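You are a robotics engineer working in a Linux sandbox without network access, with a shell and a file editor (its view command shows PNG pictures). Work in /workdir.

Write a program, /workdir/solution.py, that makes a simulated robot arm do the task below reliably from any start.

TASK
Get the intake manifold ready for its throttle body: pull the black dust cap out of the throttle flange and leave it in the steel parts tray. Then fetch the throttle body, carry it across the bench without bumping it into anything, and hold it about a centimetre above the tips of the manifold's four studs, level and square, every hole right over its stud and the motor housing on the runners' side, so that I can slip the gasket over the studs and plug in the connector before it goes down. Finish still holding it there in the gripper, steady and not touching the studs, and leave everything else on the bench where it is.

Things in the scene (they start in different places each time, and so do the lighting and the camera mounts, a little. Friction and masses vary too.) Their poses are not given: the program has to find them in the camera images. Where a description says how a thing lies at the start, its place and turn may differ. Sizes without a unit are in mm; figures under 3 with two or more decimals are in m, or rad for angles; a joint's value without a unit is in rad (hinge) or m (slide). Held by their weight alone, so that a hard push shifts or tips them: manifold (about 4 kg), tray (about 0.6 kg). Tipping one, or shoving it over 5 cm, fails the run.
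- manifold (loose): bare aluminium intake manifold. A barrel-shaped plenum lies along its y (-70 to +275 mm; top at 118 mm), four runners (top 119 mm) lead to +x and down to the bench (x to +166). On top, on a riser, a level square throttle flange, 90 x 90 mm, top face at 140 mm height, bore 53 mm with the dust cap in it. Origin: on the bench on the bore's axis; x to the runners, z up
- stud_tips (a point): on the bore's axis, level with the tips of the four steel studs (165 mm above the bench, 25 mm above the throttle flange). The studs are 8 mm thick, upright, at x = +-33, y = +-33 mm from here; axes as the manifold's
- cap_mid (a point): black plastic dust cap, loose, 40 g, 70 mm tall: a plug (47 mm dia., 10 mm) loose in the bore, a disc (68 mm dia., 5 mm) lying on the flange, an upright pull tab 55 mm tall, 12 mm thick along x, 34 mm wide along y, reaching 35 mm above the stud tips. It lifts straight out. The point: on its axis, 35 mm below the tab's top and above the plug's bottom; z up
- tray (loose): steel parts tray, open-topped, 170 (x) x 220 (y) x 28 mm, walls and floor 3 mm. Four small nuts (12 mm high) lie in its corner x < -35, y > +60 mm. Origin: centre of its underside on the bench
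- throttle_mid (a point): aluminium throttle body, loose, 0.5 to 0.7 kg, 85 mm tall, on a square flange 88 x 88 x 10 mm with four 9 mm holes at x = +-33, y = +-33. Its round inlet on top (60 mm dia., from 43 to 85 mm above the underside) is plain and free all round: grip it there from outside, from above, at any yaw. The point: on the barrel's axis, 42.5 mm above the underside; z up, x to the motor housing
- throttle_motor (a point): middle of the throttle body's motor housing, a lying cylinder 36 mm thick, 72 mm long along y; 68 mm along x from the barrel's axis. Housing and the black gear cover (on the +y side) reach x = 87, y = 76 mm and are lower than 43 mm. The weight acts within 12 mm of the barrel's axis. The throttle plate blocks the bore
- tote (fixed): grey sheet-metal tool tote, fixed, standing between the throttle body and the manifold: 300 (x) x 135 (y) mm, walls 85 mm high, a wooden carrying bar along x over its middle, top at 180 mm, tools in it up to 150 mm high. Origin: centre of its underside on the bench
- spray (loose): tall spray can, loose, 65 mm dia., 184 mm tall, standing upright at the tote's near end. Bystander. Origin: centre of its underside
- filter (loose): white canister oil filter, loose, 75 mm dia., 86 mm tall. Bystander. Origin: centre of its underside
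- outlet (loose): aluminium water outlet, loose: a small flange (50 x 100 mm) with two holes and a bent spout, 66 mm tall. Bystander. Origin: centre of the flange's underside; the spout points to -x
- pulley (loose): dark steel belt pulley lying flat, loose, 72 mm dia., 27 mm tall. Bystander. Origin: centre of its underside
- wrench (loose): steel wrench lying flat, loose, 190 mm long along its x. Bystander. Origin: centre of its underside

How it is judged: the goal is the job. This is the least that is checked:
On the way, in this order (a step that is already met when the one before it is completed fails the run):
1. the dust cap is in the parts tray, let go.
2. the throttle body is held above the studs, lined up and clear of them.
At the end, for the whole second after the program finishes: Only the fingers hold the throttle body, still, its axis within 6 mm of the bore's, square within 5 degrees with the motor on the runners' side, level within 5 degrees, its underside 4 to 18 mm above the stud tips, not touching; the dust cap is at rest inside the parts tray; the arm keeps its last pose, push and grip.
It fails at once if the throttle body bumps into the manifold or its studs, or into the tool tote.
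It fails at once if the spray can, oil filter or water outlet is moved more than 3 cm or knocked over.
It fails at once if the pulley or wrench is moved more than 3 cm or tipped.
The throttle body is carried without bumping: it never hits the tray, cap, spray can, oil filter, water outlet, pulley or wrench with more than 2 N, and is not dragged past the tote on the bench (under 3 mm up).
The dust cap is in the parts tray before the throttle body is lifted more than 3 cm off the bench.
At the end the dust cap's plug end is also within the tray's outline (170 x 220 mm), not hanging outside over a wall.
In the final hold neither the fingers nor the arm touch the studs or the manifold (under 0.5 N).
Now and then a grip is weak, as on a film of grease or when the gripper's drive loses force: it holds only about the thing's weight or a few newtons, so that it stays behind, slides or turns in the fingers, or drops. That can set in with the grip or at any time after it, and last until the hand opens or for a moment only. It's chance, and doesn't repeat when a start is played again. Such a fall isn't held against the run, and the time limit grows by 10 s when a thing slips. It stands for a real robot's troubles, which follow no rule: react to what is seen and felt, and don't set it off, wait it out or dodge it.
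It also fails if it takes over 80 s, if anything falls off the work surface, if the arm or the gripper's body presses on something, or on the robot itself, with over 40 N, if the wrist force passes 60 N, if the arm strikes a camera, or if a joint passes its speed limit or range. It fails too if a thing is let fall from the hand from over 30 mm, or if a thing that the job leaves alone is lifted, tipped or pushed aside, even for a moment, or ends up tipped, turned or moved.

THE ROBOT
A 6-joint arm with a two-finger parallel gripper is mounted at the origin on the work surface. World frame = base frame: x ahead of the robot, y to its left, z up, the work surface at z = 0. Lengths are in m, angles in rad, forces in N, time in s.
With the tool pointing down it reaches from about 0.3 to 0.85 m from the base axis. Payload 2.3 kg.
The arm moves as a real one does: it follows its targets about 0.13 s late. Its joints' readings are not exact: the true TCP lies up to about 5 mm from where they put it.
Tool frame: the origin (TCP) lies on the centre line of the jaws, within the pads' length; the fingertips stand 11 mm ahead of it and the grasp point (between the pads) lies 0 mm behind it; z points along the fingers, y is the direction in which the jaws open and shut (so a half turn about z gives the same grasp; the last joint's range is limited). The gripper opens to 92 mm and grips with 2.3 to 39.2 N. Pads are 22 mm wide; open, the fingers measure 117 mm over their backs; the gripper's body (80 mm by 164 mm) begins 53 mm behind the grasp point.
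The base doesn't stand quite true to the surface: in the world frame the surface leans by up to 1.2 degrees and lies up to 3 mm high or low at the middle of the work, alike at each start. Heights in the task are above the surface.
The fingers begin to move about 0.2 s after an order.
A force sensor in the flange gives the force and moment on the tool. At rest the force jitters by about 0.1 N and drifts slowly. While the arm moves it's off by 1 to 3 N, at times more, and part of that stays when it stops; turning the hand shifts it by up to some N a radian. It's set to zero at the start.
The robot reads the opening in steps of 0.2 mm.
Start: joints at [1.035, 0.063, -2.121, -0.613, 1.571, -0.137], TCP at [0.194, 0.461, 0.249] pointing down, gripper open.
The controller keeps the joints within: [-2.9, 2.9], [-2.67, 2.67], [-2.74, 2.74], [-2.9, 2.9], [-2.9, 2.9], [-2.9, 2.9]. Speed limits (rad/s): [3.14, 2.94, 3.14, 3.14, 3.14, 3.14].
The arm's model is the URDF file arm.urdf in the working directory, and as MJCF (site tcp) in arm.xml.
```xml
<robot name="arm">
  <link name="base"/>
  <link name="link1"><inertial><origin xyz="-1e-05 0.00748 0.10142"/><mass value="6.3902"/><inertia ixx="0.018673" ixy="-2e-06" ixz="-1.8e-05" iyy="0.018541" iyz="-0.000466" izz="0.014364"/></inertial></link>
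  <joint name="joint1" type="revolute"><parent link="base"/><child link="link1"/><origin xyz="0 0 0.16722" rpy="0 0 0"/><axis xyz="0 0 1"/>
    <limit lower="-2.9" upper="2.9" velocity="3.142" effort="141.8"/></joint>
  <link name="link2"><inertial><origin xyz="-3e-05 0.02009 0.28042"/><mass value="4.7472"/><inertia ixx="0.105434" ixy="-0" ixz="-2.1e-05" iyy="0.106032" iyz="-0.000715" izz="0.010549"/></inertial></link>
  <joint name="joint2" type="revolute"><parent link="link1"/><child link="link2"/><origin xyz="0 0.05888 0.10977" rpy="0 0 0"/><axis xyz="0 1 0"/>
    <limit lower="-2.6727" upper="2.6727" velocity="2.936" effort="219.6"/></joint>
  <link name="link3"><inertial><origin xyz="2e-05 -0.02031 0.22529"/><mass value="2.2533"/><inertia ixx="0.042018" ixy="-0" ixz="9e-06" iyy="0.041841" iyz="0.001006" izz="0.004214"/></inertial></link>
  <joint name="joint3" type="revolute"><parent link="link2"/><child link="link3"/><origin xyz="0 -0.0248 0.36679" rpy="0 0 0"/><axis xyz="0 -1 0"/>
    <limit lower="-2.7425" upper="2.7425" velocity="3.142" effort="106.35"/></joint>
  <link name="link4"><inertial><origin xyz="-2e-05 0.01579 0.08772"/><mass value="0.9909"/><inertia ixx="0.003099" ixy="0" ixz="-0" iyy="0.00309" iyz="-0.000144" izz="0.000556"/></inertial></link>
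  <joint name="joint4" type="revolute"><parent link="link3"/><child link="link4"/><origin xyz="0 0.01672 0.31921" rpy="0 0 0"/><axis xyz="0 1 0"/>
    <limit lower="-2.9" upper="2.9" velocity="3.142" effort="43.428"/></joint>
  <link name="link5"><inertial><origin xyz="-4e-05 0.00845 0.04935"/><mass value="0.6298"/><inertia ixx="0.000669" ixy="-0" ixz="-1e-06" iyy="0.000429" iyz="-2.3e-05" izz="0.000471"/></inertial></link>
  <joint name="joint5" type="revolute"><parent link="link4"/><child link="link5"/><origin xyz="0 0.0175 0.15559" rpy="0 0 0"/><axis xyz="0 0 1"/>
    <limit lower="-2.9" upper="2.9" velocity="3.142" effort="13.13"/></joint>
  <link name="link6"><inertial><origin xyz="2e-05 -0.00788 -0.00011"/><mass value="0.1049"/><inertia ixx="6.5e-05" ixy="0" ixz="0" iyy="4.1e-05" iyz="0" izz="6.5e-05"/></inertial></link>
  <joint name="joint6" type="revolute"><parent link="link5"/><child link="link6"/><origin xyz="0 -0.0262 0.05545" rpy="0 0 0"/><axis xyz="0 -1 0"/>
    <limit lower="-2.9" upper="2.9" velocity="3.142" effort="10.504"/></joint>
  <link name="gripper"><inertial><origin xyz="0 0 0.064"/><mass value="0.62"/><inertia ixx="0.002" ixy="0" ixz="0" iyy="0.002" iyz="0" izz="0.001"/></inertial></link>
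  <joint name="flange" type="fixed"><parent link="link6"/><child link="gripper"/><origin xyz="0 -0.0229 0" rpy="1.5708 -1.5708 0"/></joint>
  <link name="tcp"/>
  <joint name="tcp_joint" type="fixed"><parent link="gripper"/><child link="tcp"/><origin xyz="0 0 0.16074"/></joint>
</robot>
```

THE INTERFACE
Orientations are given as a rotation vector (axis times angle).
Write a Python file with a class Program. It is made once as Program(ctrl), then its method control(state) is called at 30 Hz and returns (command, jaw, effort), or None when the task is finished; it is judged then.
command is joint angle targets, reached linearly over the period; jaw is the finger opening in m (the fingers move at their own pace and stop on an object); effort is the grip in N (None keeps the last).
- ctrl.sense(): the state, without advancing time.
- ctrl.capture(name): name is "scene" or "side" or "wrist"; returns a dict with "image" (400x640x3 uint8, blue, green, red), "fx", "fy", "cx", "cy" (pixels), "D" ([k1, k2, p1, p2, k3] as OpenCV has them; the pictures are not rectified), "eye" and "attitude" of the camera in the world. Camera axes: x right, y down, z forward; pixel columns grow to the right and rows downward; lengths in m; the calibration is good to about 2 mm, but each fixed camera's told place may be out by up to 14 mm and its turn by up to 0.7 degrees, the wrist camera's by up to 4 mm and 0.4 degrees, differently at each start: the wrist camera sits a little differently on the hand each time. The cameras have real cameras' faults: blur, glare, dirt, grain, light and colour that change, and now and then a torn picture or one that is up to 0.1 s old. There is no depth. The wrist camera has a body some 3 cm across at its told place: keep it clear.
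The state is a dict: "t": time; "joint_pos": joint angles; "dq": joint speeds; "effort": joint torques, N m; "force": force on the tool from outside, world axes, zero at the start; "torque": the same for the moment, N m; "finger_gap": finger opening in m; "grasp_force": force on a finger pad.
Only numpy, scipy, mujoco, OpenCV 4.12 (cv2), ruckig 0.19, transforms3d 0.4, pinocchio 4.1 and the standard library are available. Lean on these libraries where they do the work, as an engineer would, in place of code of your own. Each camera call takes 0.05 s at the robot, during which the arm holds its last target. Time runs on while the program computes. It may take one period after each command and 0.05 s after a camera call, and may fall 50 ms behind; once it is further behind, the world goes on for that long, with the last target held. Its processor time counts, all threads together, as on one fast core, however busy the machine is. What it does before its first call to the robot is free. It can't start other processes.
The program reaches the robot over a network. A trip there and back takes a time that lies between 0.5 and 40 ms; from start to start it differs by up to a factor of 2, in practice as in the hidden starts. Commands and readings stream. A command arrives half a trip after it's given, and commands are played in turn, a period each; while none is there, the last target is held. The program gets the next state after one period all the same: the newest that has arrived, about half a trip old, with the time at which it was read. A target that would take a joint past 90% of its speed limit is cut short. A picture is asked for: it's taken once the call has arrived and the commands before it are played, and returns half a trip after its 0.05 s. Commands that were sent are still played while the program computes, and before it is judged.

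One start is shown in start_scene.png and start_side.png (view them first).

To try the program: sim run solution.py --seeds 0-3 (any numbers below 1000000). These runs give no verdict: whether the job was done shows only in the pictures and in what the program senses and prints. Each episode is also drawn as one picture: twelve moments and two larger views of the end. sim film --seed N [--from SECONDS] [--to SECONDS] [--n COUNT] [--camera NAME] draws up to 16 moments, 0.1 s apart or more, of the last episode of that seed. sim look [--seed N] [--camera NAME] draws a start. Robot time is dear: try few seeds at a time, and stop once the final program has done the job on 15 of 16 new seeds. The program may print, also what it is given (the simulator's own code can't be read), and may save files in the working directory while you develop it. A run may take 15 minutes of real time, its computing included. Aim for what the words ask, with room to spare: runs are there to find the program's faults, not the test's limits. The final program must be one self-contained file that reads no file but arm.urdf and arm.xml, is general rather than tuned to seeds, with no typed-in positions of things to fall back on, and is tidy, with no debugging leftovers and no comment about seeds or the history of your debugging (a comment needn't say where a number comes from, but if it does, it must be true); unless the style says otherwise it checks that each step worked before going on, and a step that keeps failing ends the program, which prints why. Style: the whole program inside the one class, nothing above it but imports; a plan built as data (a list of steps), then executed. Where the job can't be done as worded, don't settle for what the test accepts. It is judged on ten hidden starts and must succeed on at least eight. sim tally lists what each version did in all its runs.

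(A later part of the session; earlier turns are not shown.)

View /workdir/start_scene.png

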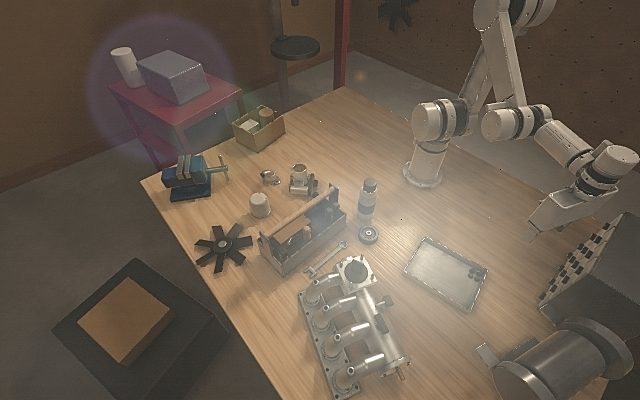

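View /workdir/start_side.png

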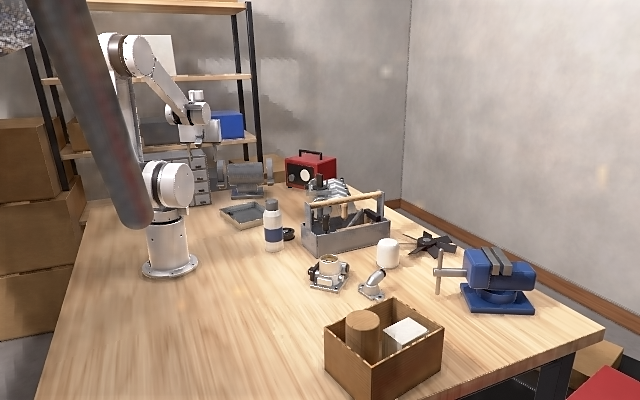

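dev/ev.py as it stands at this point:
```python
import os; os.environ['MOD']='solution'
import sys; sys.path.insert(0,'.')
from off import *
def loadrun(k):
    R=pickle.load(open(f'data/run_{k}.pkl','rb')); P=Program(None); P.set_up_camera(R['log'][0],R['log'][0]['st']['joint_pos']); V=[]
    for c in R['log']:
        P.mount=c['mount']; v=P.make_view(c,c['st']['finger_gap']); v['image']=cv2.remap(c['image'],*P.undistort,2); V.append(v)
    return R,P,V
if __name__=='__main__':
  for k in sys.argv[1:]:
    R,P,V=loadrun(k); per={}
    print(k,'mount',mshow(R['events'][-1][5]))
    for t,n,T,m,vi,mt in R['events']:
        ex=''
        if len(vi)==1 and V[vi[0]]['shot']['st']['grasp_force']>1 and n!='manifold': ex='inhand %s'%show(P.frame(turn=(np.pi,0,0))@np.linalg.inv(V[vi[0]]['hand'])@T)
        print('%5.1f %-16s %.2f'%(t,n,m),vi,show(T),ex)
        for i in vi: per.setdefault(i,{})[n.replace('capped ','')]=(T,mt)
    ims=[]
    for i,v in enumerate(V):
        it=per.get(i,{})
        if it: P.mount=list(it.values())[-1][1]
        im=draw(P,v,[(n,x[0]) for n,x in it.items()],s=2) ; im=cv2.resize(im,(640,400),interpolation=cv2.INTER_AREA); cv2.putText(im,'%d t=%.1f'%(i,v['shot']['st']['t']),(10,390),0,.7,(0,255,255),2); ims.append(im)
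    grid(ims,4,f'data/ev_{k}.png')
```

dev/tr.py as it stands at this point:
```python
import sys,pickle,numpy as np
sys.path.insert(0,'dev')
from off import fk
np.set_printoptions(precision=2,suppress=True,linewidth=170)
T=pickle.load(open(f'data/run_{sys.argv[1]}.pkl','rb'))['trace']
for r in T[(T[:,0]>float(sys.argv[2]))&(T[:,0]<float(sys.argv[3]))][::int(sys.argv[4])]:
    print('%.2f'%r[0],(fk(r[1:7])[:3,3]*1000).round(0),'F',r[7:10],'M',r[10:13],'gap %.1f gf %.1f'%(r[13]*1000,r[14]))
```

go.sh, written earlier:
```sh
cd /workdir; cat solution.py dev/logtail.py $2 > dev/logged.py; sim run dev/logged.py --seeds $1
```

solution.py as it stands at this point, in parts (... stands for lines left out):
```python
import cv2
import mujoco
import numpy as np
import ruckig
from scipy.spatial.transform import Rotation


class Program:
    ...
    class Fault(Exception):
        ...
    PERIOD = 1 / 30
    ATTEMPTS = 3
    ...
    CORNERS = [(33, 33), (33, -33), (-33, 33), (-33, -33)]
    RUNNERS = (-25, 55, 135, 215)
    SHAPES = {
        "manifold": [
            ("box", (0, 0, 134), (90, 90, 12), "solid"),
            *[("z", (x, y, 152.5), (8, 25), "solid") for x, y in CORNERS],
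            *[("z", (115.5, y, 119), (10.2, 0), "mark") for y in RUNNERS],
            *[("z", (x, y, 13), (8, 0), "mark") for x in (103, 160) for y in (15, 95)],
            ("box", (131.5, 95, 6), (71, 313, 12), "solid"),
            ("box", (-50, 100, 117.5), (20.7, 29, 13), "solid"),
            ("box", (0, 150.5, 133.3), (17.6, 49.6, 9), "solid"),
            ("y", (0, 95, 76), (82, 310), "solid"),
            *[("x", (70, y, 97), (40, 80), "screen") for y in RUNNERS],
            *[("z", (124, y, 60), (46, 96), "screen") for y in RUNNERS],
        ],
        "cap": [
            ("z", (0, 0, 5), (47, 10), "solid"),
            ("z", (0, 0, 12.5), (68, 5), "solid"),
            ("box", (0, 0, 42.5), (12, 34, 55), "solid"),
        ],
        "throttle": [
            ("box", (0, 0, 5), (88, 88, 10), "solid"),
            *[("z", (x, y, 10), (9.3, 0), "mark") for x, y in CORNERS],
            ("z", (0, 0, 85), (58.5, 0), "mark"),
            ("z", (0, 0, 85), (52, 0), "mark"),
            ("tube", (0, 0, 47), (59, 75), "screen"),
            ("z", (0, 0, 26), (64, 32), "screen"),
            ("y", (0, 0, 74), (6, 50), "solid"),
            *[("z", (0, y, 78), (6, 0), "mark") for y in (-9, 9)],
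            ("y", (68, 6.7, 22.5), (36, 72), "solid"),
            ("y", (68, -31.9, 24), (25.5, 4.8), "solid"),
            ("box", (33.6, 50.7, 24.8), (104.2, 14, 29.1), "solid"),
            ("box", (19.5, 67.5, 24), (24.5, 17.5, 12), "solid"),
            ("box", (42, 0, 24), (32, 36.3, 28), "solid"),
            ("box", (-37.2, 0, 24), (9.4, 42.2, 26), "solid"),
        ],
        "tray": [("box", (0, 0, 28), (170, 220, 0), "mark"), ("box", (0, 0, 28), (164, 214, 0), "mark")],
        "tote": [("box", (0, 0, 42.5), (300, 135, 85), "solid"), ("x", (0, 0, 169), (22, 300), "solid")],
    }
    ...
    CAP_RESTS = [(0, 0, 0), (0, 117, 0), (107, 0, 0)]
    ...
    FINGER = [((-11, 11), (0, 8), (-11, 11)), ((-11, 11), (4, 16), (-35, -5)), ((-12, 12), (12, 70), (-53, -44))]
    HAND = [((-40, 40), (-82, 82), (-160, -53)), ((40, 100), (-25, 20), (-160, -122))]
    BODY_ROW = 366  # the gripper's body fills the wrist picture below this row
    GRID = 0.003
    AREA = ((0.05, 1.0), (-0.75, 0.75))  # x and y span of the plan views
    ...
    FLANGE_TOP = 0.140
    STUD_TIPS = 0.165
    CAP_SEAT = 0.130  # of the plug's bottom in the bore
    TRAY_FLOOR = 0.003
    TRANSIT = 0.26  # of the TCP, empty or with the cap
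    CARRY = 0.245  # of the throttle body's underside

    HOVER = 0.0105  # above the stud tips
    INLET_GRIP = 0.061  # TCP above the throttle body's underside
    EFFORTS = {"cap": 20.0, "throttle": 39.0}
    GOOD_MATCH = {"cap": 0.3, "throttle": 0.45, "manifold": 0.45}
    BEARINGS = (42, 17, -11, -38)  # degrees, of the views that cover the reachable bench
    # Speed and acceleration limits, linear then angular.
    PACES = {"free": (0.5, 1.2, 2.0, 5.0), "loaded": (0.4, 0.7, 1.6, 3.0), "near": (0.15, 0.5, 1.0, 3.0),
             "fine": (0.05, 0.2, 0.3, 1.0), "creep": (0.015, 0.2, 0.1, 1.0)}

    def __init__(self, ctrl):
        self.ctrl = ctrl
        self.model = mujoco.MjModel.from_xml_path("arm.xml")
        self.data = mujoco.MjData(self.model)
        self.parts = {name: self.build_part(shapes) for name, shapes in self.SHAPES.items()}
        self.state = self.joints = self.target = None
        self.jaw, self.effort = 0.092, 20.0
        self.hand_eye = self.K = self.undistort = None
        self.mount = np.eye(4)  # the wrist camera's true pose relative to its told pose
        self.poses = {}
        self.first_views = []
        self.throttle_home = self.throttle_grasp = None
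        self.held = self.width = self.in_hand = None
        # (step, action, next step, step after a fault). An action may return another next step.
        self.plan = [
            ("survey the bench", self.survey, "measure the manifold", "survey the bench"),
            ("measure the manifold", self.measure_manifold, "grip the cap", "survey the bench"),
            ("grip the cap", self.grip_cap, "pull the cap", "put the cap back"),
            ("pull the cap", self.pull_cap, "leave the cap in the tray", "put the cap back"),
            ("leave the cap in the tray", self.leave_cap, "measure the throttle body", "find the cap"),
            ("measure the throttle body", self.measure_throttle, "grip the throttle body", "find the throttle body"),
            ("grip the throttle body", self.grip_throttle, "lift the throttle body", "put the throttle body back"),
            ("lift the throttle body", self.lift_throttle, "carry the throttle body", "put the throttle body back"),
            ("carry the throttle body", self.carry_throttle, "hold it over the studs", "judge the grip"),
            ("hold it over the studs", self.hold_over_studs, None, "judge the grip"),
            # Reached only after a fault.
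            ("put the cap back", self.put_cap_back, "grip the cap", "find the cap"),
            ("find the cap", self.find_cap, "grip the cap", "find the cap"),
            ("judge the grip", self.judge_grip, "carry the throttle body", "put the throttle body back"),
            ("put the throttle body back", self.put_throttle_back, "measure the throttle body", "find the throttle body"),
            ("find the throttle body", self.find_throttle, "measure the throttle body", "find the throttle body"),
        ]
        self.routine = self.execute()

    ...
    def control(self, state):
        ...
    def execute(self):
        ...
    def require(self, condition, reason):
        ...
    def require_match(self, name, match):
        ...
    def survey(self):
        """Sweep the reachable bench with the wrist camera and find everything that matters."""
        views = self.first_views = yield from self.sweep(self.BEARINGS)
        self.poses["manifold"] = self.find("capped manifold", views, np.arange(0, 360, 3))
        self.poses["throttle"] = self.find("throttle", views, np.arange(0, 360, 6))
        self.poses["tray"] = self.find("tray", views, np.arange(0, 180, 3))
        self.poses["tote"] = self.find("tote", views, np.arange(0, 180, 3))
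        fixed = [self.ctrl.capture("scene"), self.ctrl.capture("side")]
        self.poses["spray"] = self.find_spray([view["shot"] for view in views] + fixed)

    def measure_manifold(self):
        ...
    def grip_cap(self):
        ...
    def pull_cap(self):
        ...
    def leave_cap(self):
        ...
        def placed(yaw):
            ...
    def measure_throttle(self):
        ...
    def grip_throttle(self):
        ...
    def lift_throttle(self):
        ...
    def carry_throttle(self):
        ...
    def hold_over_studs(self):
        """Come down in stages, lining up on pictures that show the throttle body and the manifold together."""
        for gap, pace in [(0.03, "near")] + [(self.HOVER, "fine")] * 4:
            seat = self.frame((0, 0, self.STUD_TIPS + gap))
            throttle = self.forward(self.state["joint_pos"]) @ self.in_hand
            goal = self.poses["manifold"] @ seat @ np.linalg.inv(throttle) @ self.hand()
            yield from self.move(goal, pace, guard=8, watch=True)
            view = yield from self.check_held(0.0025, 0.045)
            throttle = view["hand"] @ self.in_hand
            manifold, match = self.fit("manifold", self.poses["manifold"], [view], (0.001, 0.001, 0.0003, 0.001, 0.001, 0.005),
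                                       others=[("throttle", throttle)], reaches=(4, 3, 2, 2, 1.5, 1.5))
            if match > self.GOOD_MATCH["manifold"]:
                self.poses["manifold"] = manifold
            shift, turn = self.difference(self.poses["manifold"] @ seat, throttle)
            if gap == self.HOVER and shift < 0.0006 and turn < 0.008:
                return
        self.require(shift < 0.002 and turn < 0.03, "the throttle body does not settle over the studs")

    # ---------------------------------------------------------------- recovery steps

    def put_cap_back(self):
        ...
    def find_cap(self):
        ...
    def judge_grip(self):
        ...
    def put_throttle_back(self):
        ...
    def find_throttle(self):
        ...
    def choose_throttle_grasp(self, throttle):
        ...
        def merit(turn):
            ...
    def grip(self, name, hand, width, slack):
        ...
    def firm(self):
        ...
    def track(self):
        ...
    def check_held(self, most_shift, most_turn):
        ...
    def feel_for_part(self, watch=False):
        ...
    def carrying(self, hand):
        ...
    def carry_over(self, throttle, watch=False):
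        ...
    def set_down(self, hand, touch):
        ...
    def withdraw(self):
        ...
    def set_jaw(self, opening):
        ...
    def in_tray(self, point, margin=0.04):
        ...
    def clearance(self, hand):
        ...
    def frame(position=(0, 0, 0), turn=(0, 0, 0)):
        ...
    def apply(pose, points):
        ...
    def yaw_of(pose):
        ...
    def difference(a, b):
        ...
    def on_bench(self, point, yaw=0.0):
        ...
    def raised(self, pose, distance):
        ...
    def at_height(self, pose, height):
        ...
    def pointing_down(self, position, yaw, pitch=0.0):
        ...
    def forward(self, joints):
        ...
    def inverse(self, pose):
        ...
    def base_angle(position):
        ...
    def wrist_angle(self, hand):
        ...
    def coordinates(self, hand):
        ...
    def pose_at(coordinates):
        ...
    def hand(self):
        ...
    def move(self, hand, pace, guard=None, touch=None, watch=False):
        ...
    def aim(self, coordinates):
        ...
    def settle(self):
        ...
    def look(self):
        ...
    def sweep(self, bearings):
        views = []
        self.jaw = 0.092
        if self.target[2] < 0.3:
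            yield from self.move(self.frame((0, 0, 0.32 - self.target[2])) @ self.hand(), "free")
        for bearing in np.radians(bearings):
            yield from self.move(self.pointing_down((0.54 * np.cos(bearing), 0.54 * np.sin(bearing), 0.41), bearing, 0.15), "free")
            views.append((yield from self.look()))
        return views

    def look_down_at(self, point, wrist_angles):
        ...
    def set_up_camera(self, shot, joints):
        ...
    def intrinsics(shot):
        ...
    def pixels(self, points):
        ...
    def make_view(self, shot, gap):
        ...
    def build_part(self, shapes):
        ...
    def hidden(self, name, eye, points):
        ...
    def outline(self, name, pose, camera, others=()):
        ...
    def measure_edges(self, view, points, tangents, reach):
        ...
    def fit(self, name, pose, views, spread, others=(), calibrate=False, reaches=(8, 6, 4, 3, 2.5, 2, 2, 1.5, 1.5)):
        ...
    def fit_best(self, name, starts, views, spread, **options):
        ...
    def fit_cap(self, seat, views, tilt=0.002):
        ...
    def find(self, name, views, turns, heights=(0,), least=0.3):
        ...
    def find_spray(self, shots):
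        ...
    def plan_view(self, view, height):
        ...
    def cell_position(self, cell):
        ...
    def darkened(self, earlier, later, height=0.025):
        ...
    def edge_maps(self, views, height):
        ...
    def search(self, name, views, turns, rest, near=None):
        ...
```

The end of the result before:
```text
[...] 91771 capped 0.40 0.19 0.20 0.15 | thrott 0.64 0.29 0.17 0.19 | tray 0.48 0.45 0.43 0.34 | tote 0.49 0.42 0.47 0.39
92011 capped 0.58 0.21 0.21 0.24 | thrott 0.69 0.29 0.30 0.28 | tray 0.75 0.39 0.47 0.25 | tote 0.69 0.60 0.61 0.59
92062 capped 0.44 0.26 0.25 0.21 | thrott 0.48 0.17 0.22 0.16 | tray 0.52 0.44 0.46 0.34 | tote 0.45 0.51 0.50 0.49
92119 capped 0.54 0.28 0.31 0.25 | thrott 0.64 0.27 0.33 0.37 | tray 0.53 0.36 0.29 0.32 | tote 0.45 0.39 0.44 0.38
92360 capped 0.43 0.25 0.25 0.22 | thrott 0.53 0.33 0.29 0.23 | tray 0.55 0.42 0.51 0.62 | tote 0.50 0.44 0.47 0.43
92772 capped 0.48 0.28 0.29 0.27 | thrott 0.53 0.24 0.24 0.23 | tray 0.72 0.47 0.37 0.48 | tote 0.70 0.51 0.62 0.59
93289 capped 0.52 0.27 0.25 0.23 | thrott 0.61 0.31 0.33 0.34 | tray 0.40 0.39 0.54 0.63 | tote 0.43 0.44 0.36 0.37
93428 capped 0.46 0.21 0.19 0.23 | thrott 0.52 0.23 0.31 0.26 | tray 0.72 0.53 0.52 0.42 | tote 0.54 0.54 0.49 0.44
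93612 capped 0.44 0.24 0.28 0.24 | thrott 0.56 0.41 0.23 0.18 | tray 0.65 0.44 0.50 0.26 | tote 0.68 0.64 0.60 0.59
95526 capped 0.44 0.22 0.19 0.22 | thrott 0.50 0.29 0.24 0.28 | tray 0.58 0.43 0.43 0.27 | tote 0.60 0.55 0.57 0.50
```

```bash
cd /workdir; python dev/ev.py 91771 93612 92360 93428 | grep -v spray | grep -v cap; python dev/tr.py 91771 48.3 49.3 1; python dev/tr.py 93612 39.3 41 2; sim film --seed 3 --from 39 --to 63 --n 16 --camera wrist
```

View /workdir/pics/film_30_0.png

```text
91771 mount [-2.37  0.78 -0.03  0.22  0.25  0.09]
  6.5 throttle         0.64 [0, 1, 2, 3] [ 408.65 -229.99    0.31    0.4    -0.12   46.53] 
  6.5 tray             0.48 [0, 1, 2, 3] [396.77 379.1    3.23   0.11   0.13 174.83] 
  6.5 tote             0.47 [0, 1, 2, 3] [612.73 -22.1    2.75  -0.31   0.06 177.86] 
 15.0 manifold         0.63 [4, 5, 6] [631.52 241.8   -4.04  -0.78   0.83 -31.41] 
 30.1 throttle         0.68 [11, 12] [ 408.87 -232.57    0.36   -0.      0.65   46.55] 
 33.5 throttle         0.60 [13] [ 409.17 -232.85    1.54    0.2     0.37   46.48] inhand [  0.18  -0.02 -60.74  -0.29  -0.56  44.92]
 34.6 throttle         0.58 [14] [ 406.95 -232.81    9.13    1.38    1.83   46.36] inhand [ -1.32  -0.33 -67.11   0.72   0.87  44.8 ]
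 35.0 throttle         0.57 [15] [ 407.11 -232.91    9.29    1.38    1.88   46.35] inhand [ -1.32  -0.37 -67.01   0.73   0.94  44.8 ]
 41.3 throttle         0.70 [16, 17] [ 409.82 -232.47    0.54    0.02    0.68   46.53] 
 44.8 throttle         0.61 [18] [ 410.01 -232.73    1.53    0.21    0.39   46.47] inhand [  0.04  -0.01 -60.94  -0.28  -0.53  44.93]
 46.0 throttle         0.58 [19] [ 409.42 -232.4    15.54    0.35    0.46   46.49] inhand [  0.11  -0.13 -60.89  -0.32  -0.49  44.96]
 47.7 throttle         0.55 [20] [ 413.4  -230.95  244.24    0.62    0.49   46.42] inhand [ -0.07  -0.05 -60.7   -0.16  -0.46  44.89]
 56.6 throttle         0.20 [21, 22, 23, 24] [ 725.38  -43.06    2.18   -0.02    0.21 -178.77] 
 63.6 throttle         0.21 [25, 26, 27, 28] [725.43 -42.47   4.6    0.18   0.43 179.04] 
 70.3 throttle         0.21 [29, 30, 31, 32] [546.26 -70.33 166.31   0.47  -0.15  -0.06] 
93612 mount [-1.62  2.82  0.72  0.2   0.23  0.08]
  6.5 throttle         0.56 [0, 1, 2, 3] [ 543.01 -353.29    0.72    0.02    0.01   29.26] 
  6.5 tray             0.65 [0, 1, 2, 3] [480.65 328.9   -0.6   -0.72   0.04   5.61] 
  6.5 tote             0.68 [0, 1, 2, 3] [ 616.51 -149.57   -0.24   -0.18    0.46    2.4 ] 
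 13.7 manifold         0.64 [4, 5, 6] [614.84 104.9   -2.71  -0.63   0.94 -15.29] 
 29.2 throttle         0.71 [11, 12] [ 542.81 -353.58   -0.04   -0.19    0.52   29.05] 
 32.7 throttle         0.62 [13] [ 543.22 -353.5     0.96   -0.16    0.58   28.9 ] inhand [  0.96   0.32 -60.18  -0.35  -0.54  44.85]
 33.8 throttle         0.61 [14] [ 543.41 -353.67   15.82   -0.15    0.57   28.93] inhand [  0.94   0.34 -60.33  -0.34  -0.55  44.89]
 35.5 throttle         0.65 [15] [ 547.54 -351.64  244.57   -0.06    0.67   28.94] inhand [  0.99   0.35 -60.15  -0.34  -0.48  44.89]
 37.8 throttle         0.59 [16] [619.1  106.57 245.37  -0.55   1.1  -15.19] inhand [  0.68   0.25 -60.26  -0.26  -0.29  44.98]
 39.1 throttle         0.59 [17] [619.11 105.7  192.63  -0.68   0.76 -15.4 ] inhand [  0.83   0.31 -60.15  -0.27  -0.45  44.89]
 39.1 manifold         0.63 [17] [614.72 105.23  -2.74  -0.64   0.94 -15.33] 
 48.2 throttle         0.46 [18, 19, 20, 21] [617.37 104.13 138.79  -1.14   0.34 -14.68] 
 53.6 throttle         0.66 [22, 23] [617.46 105.24 136.14  -1.01   0.45 -15.44] 
 57.0 throttle         0.56 [24] [617.54 104.84 137.59  -1.5    0.35 -15.18] inhand [  0.53  -0.35 -59.71  -0.5   -0.08  45.24]
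 58.2 throttle         0.57 [25] [617.62 105.66 150.63  -1.17   0.15 -15.45] inhand [  0.32   0.33 -60.22  -0.23  -0.4   44.98]
 59.5 throttle         0.58 [26] [619.11 105.46 243.76  -1.15   0.54 -15.42] inhand [ -0.21   0.1  -60.49  -0.08  -0.02  45.07]
 60.2 throttle         0.59 [27] [619.57 106.96 245.94  -0.63   0.97 -15.31] inhand [ -0.22   0.02 -60.18  -0.07   0.06  45.08]
 61.5 throttle         0.57 [28] [618.64 106.13 192.4   -0.67   0.83 -15.4 ] inhand [ -0.07   0.09 -60.07  -0.08  -0.05  45.01]
 61.5 manifold         0.67 [28] [614.33 104.94  -2.74  -0.64   0.94 -15.37] 
 62.7 throttle         0.56 [29] [617.55 105.87 172.64  -0.67   0.97 -15.36] inhand [ -0.06   0.12 -60.05  -0.08  -0.03  45.02]
 62.7 manifold         0.64 [29] [614.37 105.04  -2.75  -0.64   0.95 -15.36] 
92360 mount [1.8  1.42 0.19 0.27 0.09 0.01]
  6.5 throttle         0.53 [0, 1, 2, 3] [ 459.13 -235.22    2.84   -0.15    0.55 -174.75] 
  6.5 tray             0.61 [0, 1, 2, 3] [339.3  281.36  -5.76   0.29   0.52   6.12] 
  6.5 tote             0.50 [0, 1, 2, 3] [513.98 -74.08   2.9   -0.27   0.18  -0.61] 
 13.8 manifold         0.68 [4, 5, 6] [539.91 217.13  -4.07  -0.42   1.1   -4.62] 
 28.5 throttle         0.70 [11, 12] [ 456.86 -238.52   -0.66    0.05   -1.1  -174.69] 
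 32.0 throttle         0.55 [13] [ 456.81 -238.73    0.55    0.39   -1.58 -174.5 ] inhand [ -0.23  -0.38 -60.45   0.1   -0.49 -89.81]
 33.1 throttle         0.57 [14] [ 456.51 -238.46   14.95    0.26   -1.69 -174.51] inhand [ -0.26  -0.35 -60.33   0.05  -0.52 -89.8 ]
 34.9 throttle         0.58 [15] [ 461.23 -236.79  245.12    0.06   -1.49 -174.59] inhand [ -0.06   0.11 -59.31  -0.08  -0.25 -89.9 ]
 41.2 throttle         0.55 [16] [ 457.87 -238.86   35.11    0.45   -1.25 -174.68] inhand [ -0.19  -0.31 -60.12   0.02  -0.47 -89.89]
 47.7 throttle         0.69 [17, 18] [ 457.12 -239.18   -0.45    0.06   -1.08 -174.81] 
 51.1 throttle         0.56 [19] [ 457.06 -239.35    0.58    0.39   -1.58 -174.6 ] inhand [ -0.25  -0.4  -60.62   0.1   -0.5  -89.79]
 52.2 throttle         0.57 [20] [ 456.73 -239.27   14.93    0.43   -1.7  -174.59] inhand [ -0.08  -0.4  -60.57   0.22  -0.53 -89.76]
 54.0 throttle         0.58 [21] [ 461.39 -237.51  244.92    0.19   -1.53 -174.69] inhand [ -0.01   0.03 -59.74   0.04  -0.29 -89.87]
 56.9 throttle         0.58 [22] [544.72 218.61 244.99  -0.23   1.3   -4.55] inhand [  0.01  -0.12 -59.96   0.21  -0.08 -89.79]
 58.1 throttle         0.59 [23] [544.13 218.43 191.35  -0.53   1.34  -4.58] inhand [ -0.04  -0.08 -59.74   0.07   0.17 -89.75]
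 58.1 manifold         0.70 [23] [540.   217.24  -4.11  -0.42   1.1   -4.69] 
 59.4 throttle         0.58 [24] [543.28 218.39 171.15  -0.43   1.14  -4.69] inhand [ -0.05  -0.11 -59.75   0.06   0.18 -89.76]
 59.4 manifold         0.74 [24] [540.12 217.24  -4.11  -0.42   1.11  -4.7 ] 
93428 mount [-1.06 -0.18 -0.2   0.15 -0.14 -0.03]
  6.5 throttle         0.52 [0, 1, 2, 3] [ 491.45 -416.61    3.28   -0.3    -0.21  -46.86] 
  6.5 tray             0.72 [0, 1, 2, 3] [326.09 314.23   2.47   0.44  -0.6  177.  ] 
  6.5 tote             0.54 [0, 1, 2, 3] [601.83 -80.72  -0.45  -0.6    0.3    0.37] 
 14.3 manifold         0.66 [4, 5, 6] [619.89 179.58  -5.2   -0.77   0.74 -29.51] 
 30.5 throttle         0.68 [11, 12] [ 495.21 -416.06   -1.88   -0.94    0.16  -47.02] 
 34.2 throttle         0.55 [13] [ 495.27 -416.03   -0.59   -1.04    0.05  -46.98] inhand [  0.13   0.31 -59.9   -0.08  -0.41  45.03]
 35.3 throttle         0.53 [14] [ 495.27 -416.13   15.     -0.98    0.26  -46.98] inhand [  0.1    0.16 -59.27  -0.02  -0.21  45.06]
 41.0 throttle         0.69 [15, 16] [ 486.96 -376.08   -1.8    -1.02    0.12  -73.33] 
 44.9 throttle         0.63 [17] [ 486.91 -376.37   -0.6    -1.26   -0.16  -73.17] inhand [  0.17   0.06 -60.11  -0.21  -0.13  45.16]
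 46.0 throttle         0.62 [18] [ 486.98 -376.21   14.72   -0.54    0.31  -73.08] inhand [ -0.01  -0.02 -59.57   0.53   0.31  45.28]
 47.7 throttle         0.57 [19] [ 491.05 -374.45  244.14   -1.17    0.17  -73.27] inhand [ -0.1    0.05 -59.86  -0.06   0.09  45.06]
 50.3 throttle         0.55 [20] [624.09 180.26 246.28  -0.76   0.75 -29.44] inhand [  0.01  -0.11 -59.35  -0.07   0.14  45.17]
 51.5 throttle         0.53 [21] [623.62 180.66 190.19  -0.88   0.73 -29.47] inhand [  0.13  -0.27 -59.15  -0.15   0.17  45.18]
 51.5 manifold         0.57 [21] [619.73 179.62  -5.16  -0.77   0.74 -29.45] 
 52.8 throttle         0.56 [22] [622.51 180.71 170.29  -0.8    0.74 -29.39] inhand [  0.15  -0.31 -59.07  -0.14   0.16  45.21]
 52.8 manifold         0.57 [22] [619.71 179.52  -5.1   -0.76   0.74 -29.4 ] 
48.32 [ 448. -162.  306.] F [ 3.07 -7.04 -7.06] M [-0.4  -0.03 -0.04] gap 59.5 gf 39.0
48.35 [ 453. -151.  306.] F [ 4.71 -5.6  -6.76] M [-0.37 -0.06 -0.05] gap 59.5 gf 39.0
48.38 [ 458. -140.  306.] F [ 4.43 -6.58 -7.45] M [-0.39 -0.05 -0.05] gap 59.5 gf 39.0
48.42 [ 464. -128.  307.] F [ 5.2  -6.65 -6.81] M [-0.37 -0.08 -0.05] gap 59.5 gf 39.0
48.45 [ 470. -115.  307.] F [ 4.76 -5.23 -8.16] M [-0.33 -0.09 -0.05] gap 59.5 gf 39.0
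48.48 [ 476. -103.  307.] F [ 4.39 -6.42 -6.74] M [-0.33 -0.09 -0.07] gap 59.5 gf 39.0
48.52 [482. -89. 307.] F [ 3.37 -6.74 -5.83] M [-0.3  -0.09 -0.06] gap 59.5 gf 39.0
48.55 [488. -76. 307.] F [ 2.56 -6.27 -3.48] M [-0.28 -0.18 -0.06] gap 59.9 gf 2.3
48.58 [495. -63. 307.] F [ 2.89 -6.59 -4.49] M [-0.28 -0.15 -0.07] gap 60.1 gf 2.3
48.62 [501. -50. 307.] F [ 4.3  -9.5  -4.98] M [-0.29 -0.14 -0.08] gap 60.1 gf 2.2
48.65 [508. -36. 307.] F [ 4.25 -9.77 -3.4 ] M [-0.23 -0.17 -0.07] gap 59.7 gf 2.2
48.68 [514. -23. 308.] F [ 4.54 -8.47 -0.07] M [-0.24 -0.18 -0.08] gap 52.9 gf 0.0
48.72 [521. -10. 308.] F [ 4.4  -9.59 -0.35] M [-0.28 -0.16 -0.08] gap 44.2 gf 0.0
48.75 [527.   3. 308.] F [ 4.44 -9.04 -0.69] M [-0.28 -0.16 -0.08] gap 35.4 gf 0.0
48.78 [533.  15. 309.] F [ 2.83 -7.48 -1.89] M [-0.29 -0.14 -0.08] gap 26.7 gf 0.0
48.82 [538.  27. 309.] F [ 2.7  -7.98 -1.14] M [-0.26 -0.12 -0.09] gap 18.1 gf 0.0
48.85 [544.  39. 308.] F [ 2.9  -8.7  -0.63] M [-0.28 -0.13 -0.08] gap 9.6 gf 0.0
48.88 [549.  49. 308.] F [ 3.49 -9.02 -1.01] M [-0.29 -0.13 -0.09] gap 4.8 gf 0.0
48.92 [553.  59. 308.] F [ 3.9  -8.53 -1.44] M [-0.26 -0.13 -0.09] gap 2.4 gf 0.0
48.95 [557.  68. 308.] F [ 4.4  -8.49 -1.03] M [-0.28 -0.13 -0.09] gap 1.2 gf 0.0
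48.98 [561.  76. 308.] F [ 3.87 -9.46  0.56] M [-0.29 -0.11 -0.1 ] gap 0.6 gf 0.0
49.02 [565.  84. 308.] F [ 4.27 -9.19  0.04] M [-0.27 -0.12 -0.09] gap 0.4 gf 0.0
49.05 [568.  90. 308.] F [  3.54 -10.2   -0.49] M [-0.3  -0.11 -0.09] gap 0.4 gf 0.0
49.08 [570.  96. 308.] F [  3.07 -10.14   0.3 ] M [-0.31 -0.11 -0.1 ] gap 0.4 gf 0.0
49.12 [573. 101. 308.] F [ 3.18 -8.63  0.16] M [-0.3  -0.1  -0.09] gap 0.4 gf 0.0
49.15 [575. 105. 308.] F [ 2.4  -7.81 -0.03] M [-0.27 -0.11 -0.08] gap 0.4 gf 0.0
49.18 [576. 109. 308.] F [ 2.33 -8.72  0.03] M [-0.3  -0.13 -0.1 ] gap 0.4 gf 0.0
49.22 [578. 112. 308.] F [ 2.71 -7.66 -0.7 ] M [-0.3  -0.13 -0.1 ] gap 0.4 gf 0.0
49.25 [578. 114. 308.] F [ 3.03 -9.01 -0.21] M [-0.31 -0.14 -0.1 ] gap 0.4 gf 0.0
49.28 [579. 115. 307.] F [ 3.03 -8.99 -0.35] M [-0.32 -0.13 -0.1 ] gap 0.4 gf 0.0
39.33 [620. 106. 253.] F [-0.51 -1.72 -6.54] M [-0.06  0.07 -0.02] gap 59.5 gf 39.0
39.39 [620. 106. 252.] F [-0.61 -1.59 -6.41] M [-0.06  0.06 -0.01] gap 59.5 gf 39.0
39.46 [620. 106. 251.] F [-0.57 -1.95 -6.49] M [-0.04  0.05 -0.01] gap 59.5 gf 39.0
39.52 [620. 106. 248.] F [-0.73 -2.44 -3.98] M [-0.09 -0.06 -0.01] gap 59.9 gf 2.3
39.59 [619. 107. 244.] F [-0.57 -2.6  -4.65] M [-0.11  0.03 -0.02] gap 60.3 gf 2.3
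39.66 [619. 107. 241.] F [ 0.92 -1.76 -1.98] M [-0.02 -0.33 -0.01] gap 59.9 gf 2.3
39.73 [619. 107. 238.] F [-4.66 -2.87  3.37] M [-0.03  0.73 -0.03] gap 59.9 gf 2.2
39.79 [619. 107. 236.] F [-0.97 -2.39 -5.73] M [-0.06 -0.08 -0.  ] gap 59.9 gf 2.3
39.86 [618. 107. 236.] F [-1.33 -2.48 -0.88] M [-0.04  0.02 -0.02] gap 54.7 gf 0.0
39.92 [619. 107. 239.] F [-1.54 -2.02 -0.69] M [-0.04  0.   -0.02] gap 37.2 gf 0.0
39.99 [619. 107. 243.] F [-0.78 -2.59 -0.97] M [-0.06  0.   -0.01] gap 19.7 gf 0.0
40.06 [619. 107. 250.] F [-0.52 -2.2  -2.14] M [-0.04 -0.01 -0.01] gap 5.4 gf 0.0
40.12 [620. 107. 259.] F [-1.84 -2.83 -1.47] M [-0.03  0.   -0.  ] gap 1.4 gf 0.0
40.19 [620. 107. 269.] F [-1.4  -2.08 -0.61] M [-0.04  0.01 -0.  ] gap 0.4 gf 0.0
40.26 [621. 107. 278.] F [-0.7  -1.29 -0.28] M [-0.04  0.   -0.01] gap 0.4 gf 0.0
40.33 [621. 107. 284.] F [-0.77 -1.83 -1.25] M [-0.04  0.   -0.01] gap 0.4 gf 0.0
40.39 [621. 107. 286.] F [-0.32 -2.64 -0.78] M [-0.04  0.   -0.01] gap 0.4 gf 0.0
40.46 [621. 107. 286.] F [-0.32 -2.86 -0.85] M [-0.06 -0.   -0.02] gap 0.4 gf 0.0
40.52 [620. 107. 285.] F [-0.65 -3.02 -0.47] M [-0.04  0.   -0.02] gap 0.4 gf 0.0
40.59 [620. 107. 285.] F [-0.65 -2.75 -0.56] M [-0.05  0.01 -0.01] gap 1.4 gf 0.0
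40.66 [620. 107. 285.] F [-0.4  -2.58 -0.5 ] M [-0.05  0.01 -0.01] gap 7.6 gf 0.0
40.73 [620. 107. 284.] F [-0.91 -2.53 -0.74] M [-0.04  0.01 -0.01] gap 15.7 gf 0.0
40.79 [620. 107. 284.] F [-0.86 -2.43 -0.53] M [-0.05  0.   -0.02] gap 24.3 gf 0.0
40.86 [620. 107. 284.] F [-1.03 -2.25 -0.23] M [-0.05  0.   -0.  ] gap 33.0 gf 0.0
40.92 [620. 107. 284.] F [-0.87 -2.2  -0.67] M [-0.05  0.   -0.02] gap 41.6 gf 0.0
40.99 [620. 107. 284.] F [-0.87 -2.49 -0.57] M [-0.04  0.01 -0.01] gap 50.5 gf 0.0
picture: /workdir/pics/part_0_3.png
```

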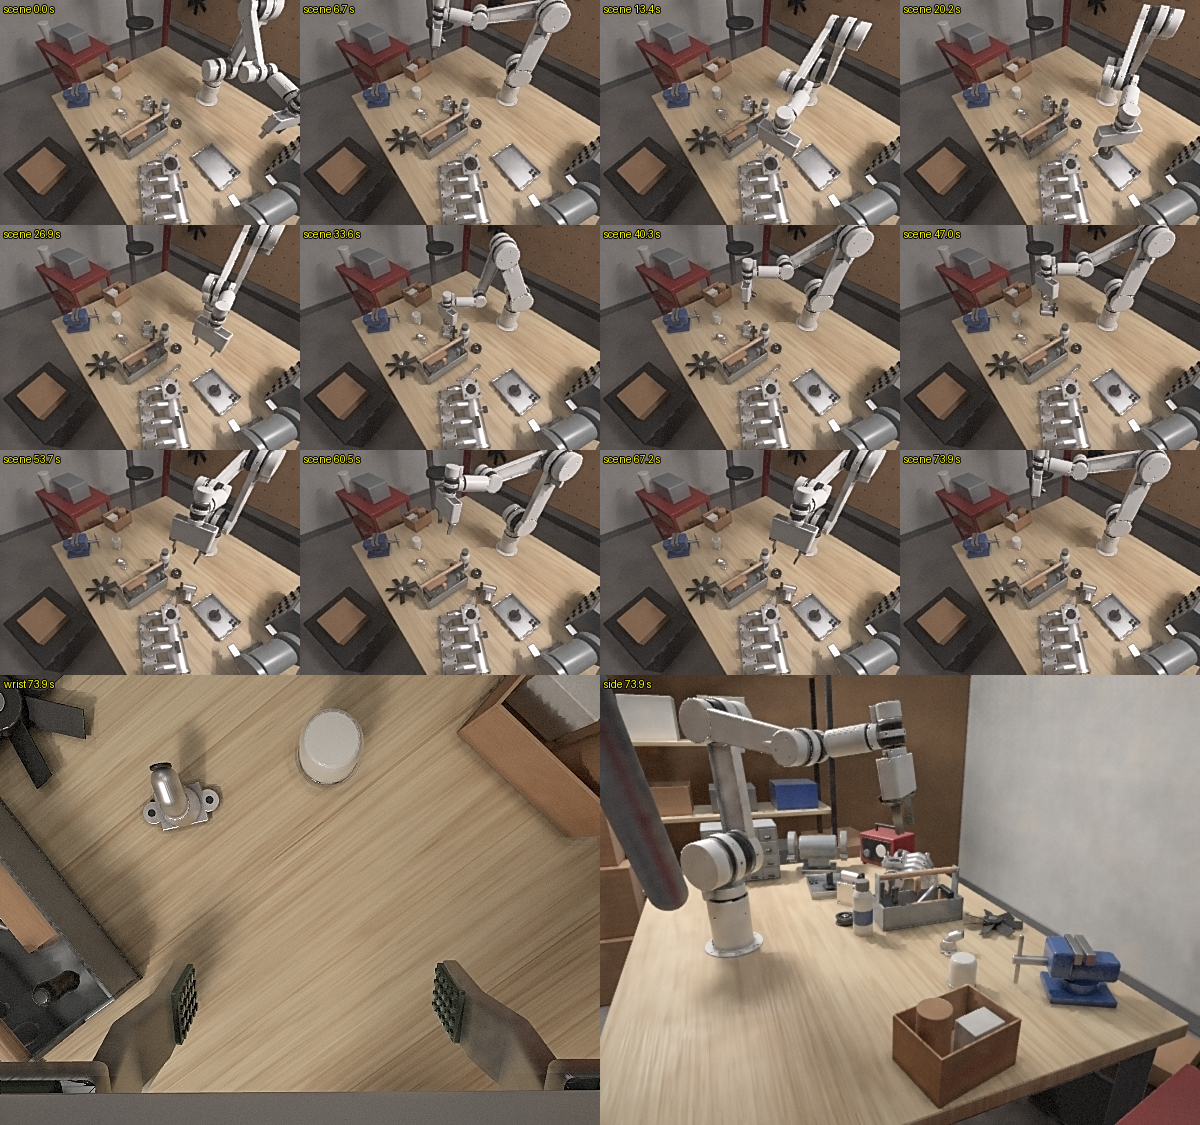

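```bash
cd /workdir; python - <<'E'
s=open('solution.py').read()
def rep(a,b):
    global s
    assert s.count(a)==1,(a,s.count(a)); s=s.replace(a,b)
rep("        self.held = self.width = self.in_hand = None\n","        self.held, self.width, self.in_hand = None, 0.0, None\n")
rep("        self.first_views = []\n","        self.first_views = []\n        self.pitches, self.pitch = itertools.cycle((0.15, 0.3, 0.02)), None\n")
rep("import cv2\n","import itertools\n\nimport cv2\n")
rep('''        """Sweep the reachable bench with the wrist camera and find everything that matters."""
''','''        """Sweep the reachable bench with the wrist camera and find everything. A repeat looks further out or in."""
        self.pitch = next(self.pitches)
''')
rep('''            yield from self.move(self.pointing_down((0.54 * np.cos(bearing), 0.54 * np.sin(bearing), 0.41), bearing, 0.15), "free")
''','''            position = (0.54 * np.cos(bearing), 0.54 * np.sin(bearing), 0.41)
            yield from self.move(self.pointing_down(position, bearing, self.pitch), "free")
''')
rep('{"cap": 0.3,','{"cap": 0.35,')
rep('''            if gap == self.HOVER and shift < 0.0006 and turn < 0.008:
                return
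        self.require(shift < 0.002 and turn < 0.03, "the throttle body does not settle over the studs")
''','''            if gap == self.HOVER and shift < 0.0006 and turn < 0.008:
                break
        self.require(shift < 0.002 and turn < 0.03, "the throttle body does not settle over the studs")
        x, y, z = self.apply(np.linalg.inv(self.poses["manifold"]), throttle[:3, 3])
        print(f"Holding {(z - self.STUD_TIPS) * 1000:.1f} mm above the studs, "
              f"{np.hypot(x, y) * 1000:.1f} mm off their axis, {np.degrees(turn):.1f} degrees off square and level")
''')
open('solution.py','w').write(s)
E
cat > dev/inj2.py <<'E'

Logged = Program
class Program(Logged):
    def control(s, st):
        cmd = super().control(st)
        if cmd is None: return None
        if not hasattr(s,'mode'): s.mode = '%.0f' % (1e5*s.ctrl.capture('scene')['eye'][0])
        z = s.forward(st['joint_pos'])[2,3]
        if s.held == 'cap' and not hasattr(s,'t0') and z > (0.2 if s.mode=='93289' else 0.235): s.t0 = st['t']; s.on = True; print('inject', st['t'])
        if getattr(s,'on',False):
            if cmd[1] > 0 or (s.mode!='93289' and st['t']>s.t0+.12): s.on = False
            else: return (cmd[0], cmd[1], 5) if s.mode=='93289' else (cmd[0], .02, cmd[2])
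        return cmd
E
bash dev/go.sh 4-5 dev/inj2.py;  python dev/ev.py 93289 92772 | grep -E "cap |mount"
```

```text
seed 4: ran (54.64 s, 3.73 s of it while the program computed)
  peaks (forces smoothed over 0.04 s; joint_speed as a share of its limit): {'wrist_N': 6.46, 'joint_speed': 0.63}
  printed:
    inject 18.8
    19.3 s, pull the cap: the pads press with only 5 N
    Holding 10.6 mm above the studs, 0.2 mm off their axis, 0.1 degrees off square and level
    Done at 53.2 s
    log 93289
seed 5: ran (59.53 s, 4.0 s of it while the program computed)
  peaks (forces smoothed over 0.04 s; joint_speed as a share of its limit): {'wrist_N': 7.13, 'joint_speed': 0.63}
  printed:
    inject 19.2167
    19.5 s, pull the cap: the pads press with only 0 N
    20.2 s, put the cap back: the cap is out of the fingers
    Holding 10.5 mm above the studs, 0.4 mm off their axis, 0.1 degrees off square and level
    Done at 58.1 s
    log 92772
seed 4 drawn, picture: /workdir/pics/film_32_4.png
seed 5 drawn, picture: /workdir/pics/film_32_5.png
2 run
93289 mount [-0.99  3.34  0.99  0.23  0.07  0.03]
 14.6 cap              0.44 [4, 5, 6] [595.99 166.27 121.4    1.05  -0.4  124.67] 
 18.3 cap              0.56 [7] [595.72 165.68 121.21   0.97  -0.46 126.36] inhand [ -0.54  -0.22 -56.43  -0.21  -0.08  91.7 ]
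 26.2 cap              0.51 [8, 9] [596.92 167.04 121.17   0.98  -0.48 129.96] 
 29.0 cap              0.56 [10] [596.39 166.32 120.67   0.84  -0.65 131.74] inhand [ -0.81  -0.18 -56.74  -0.31  -0.17  91.77]
 30.5 cap              0.80 [11] [597.32 166.33 199.58   1.34  -0.65 131.75] inhand [ -1.15  -0.22 -59.87   0.12  -0.1   91.8 ]
 33.3 cap              0.66 [12] [368.19 335.02  31.33   1.42  -0.57 122.76] inhand [ -1.07  -0.15 -58.94   0.3   -0.24  92.78]
 37.2 cap              0.77 [13] [367.08 334.34  -6.29   1.13  -0.67 122.73] 
92772 mount [-1.68  5.43  1.61  0.16 -0.01  0.01]
 14.7 cap              0.50 [4, 5, 6] [580.01 271.54 121.89   0.9   -0.15 121.22] 
 18.5 cap              0.49 [7] [579.43 270.92 121.28   1.    -0.32 122.16] inhand [ -0.82  -0.32 -56.83   0.    -0.06  90.93]
 31.3 cap              0.58 [11, 12, 13] [580.8  270.95 120.8    0.55   0.23 117.12] 
 34.8 cap              0.55 [14] [580.27 270.9  120.39   0.74   0.39 115.57] inhand [ -0.14  -0.2  -56.61  -0.29   0.54  88.44]
 36.2 cap              0.66 [15] [580.9  270.91 202.24   1.32   0.67 114.79] inhand [ -0.58  -0.33 -57.24   0.21   0.81  87.65]
 39.0 cap              0.66 [16] [363.74 351.82  30.21   0.95   0.81 118.78] inhand [ -0.58  -0.34 -58.29   0.02   1.03  88.76]
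 42.9 cap              0.55 [17] [364.4  350.55  -2.28   0.42   0.23 119.95]
```

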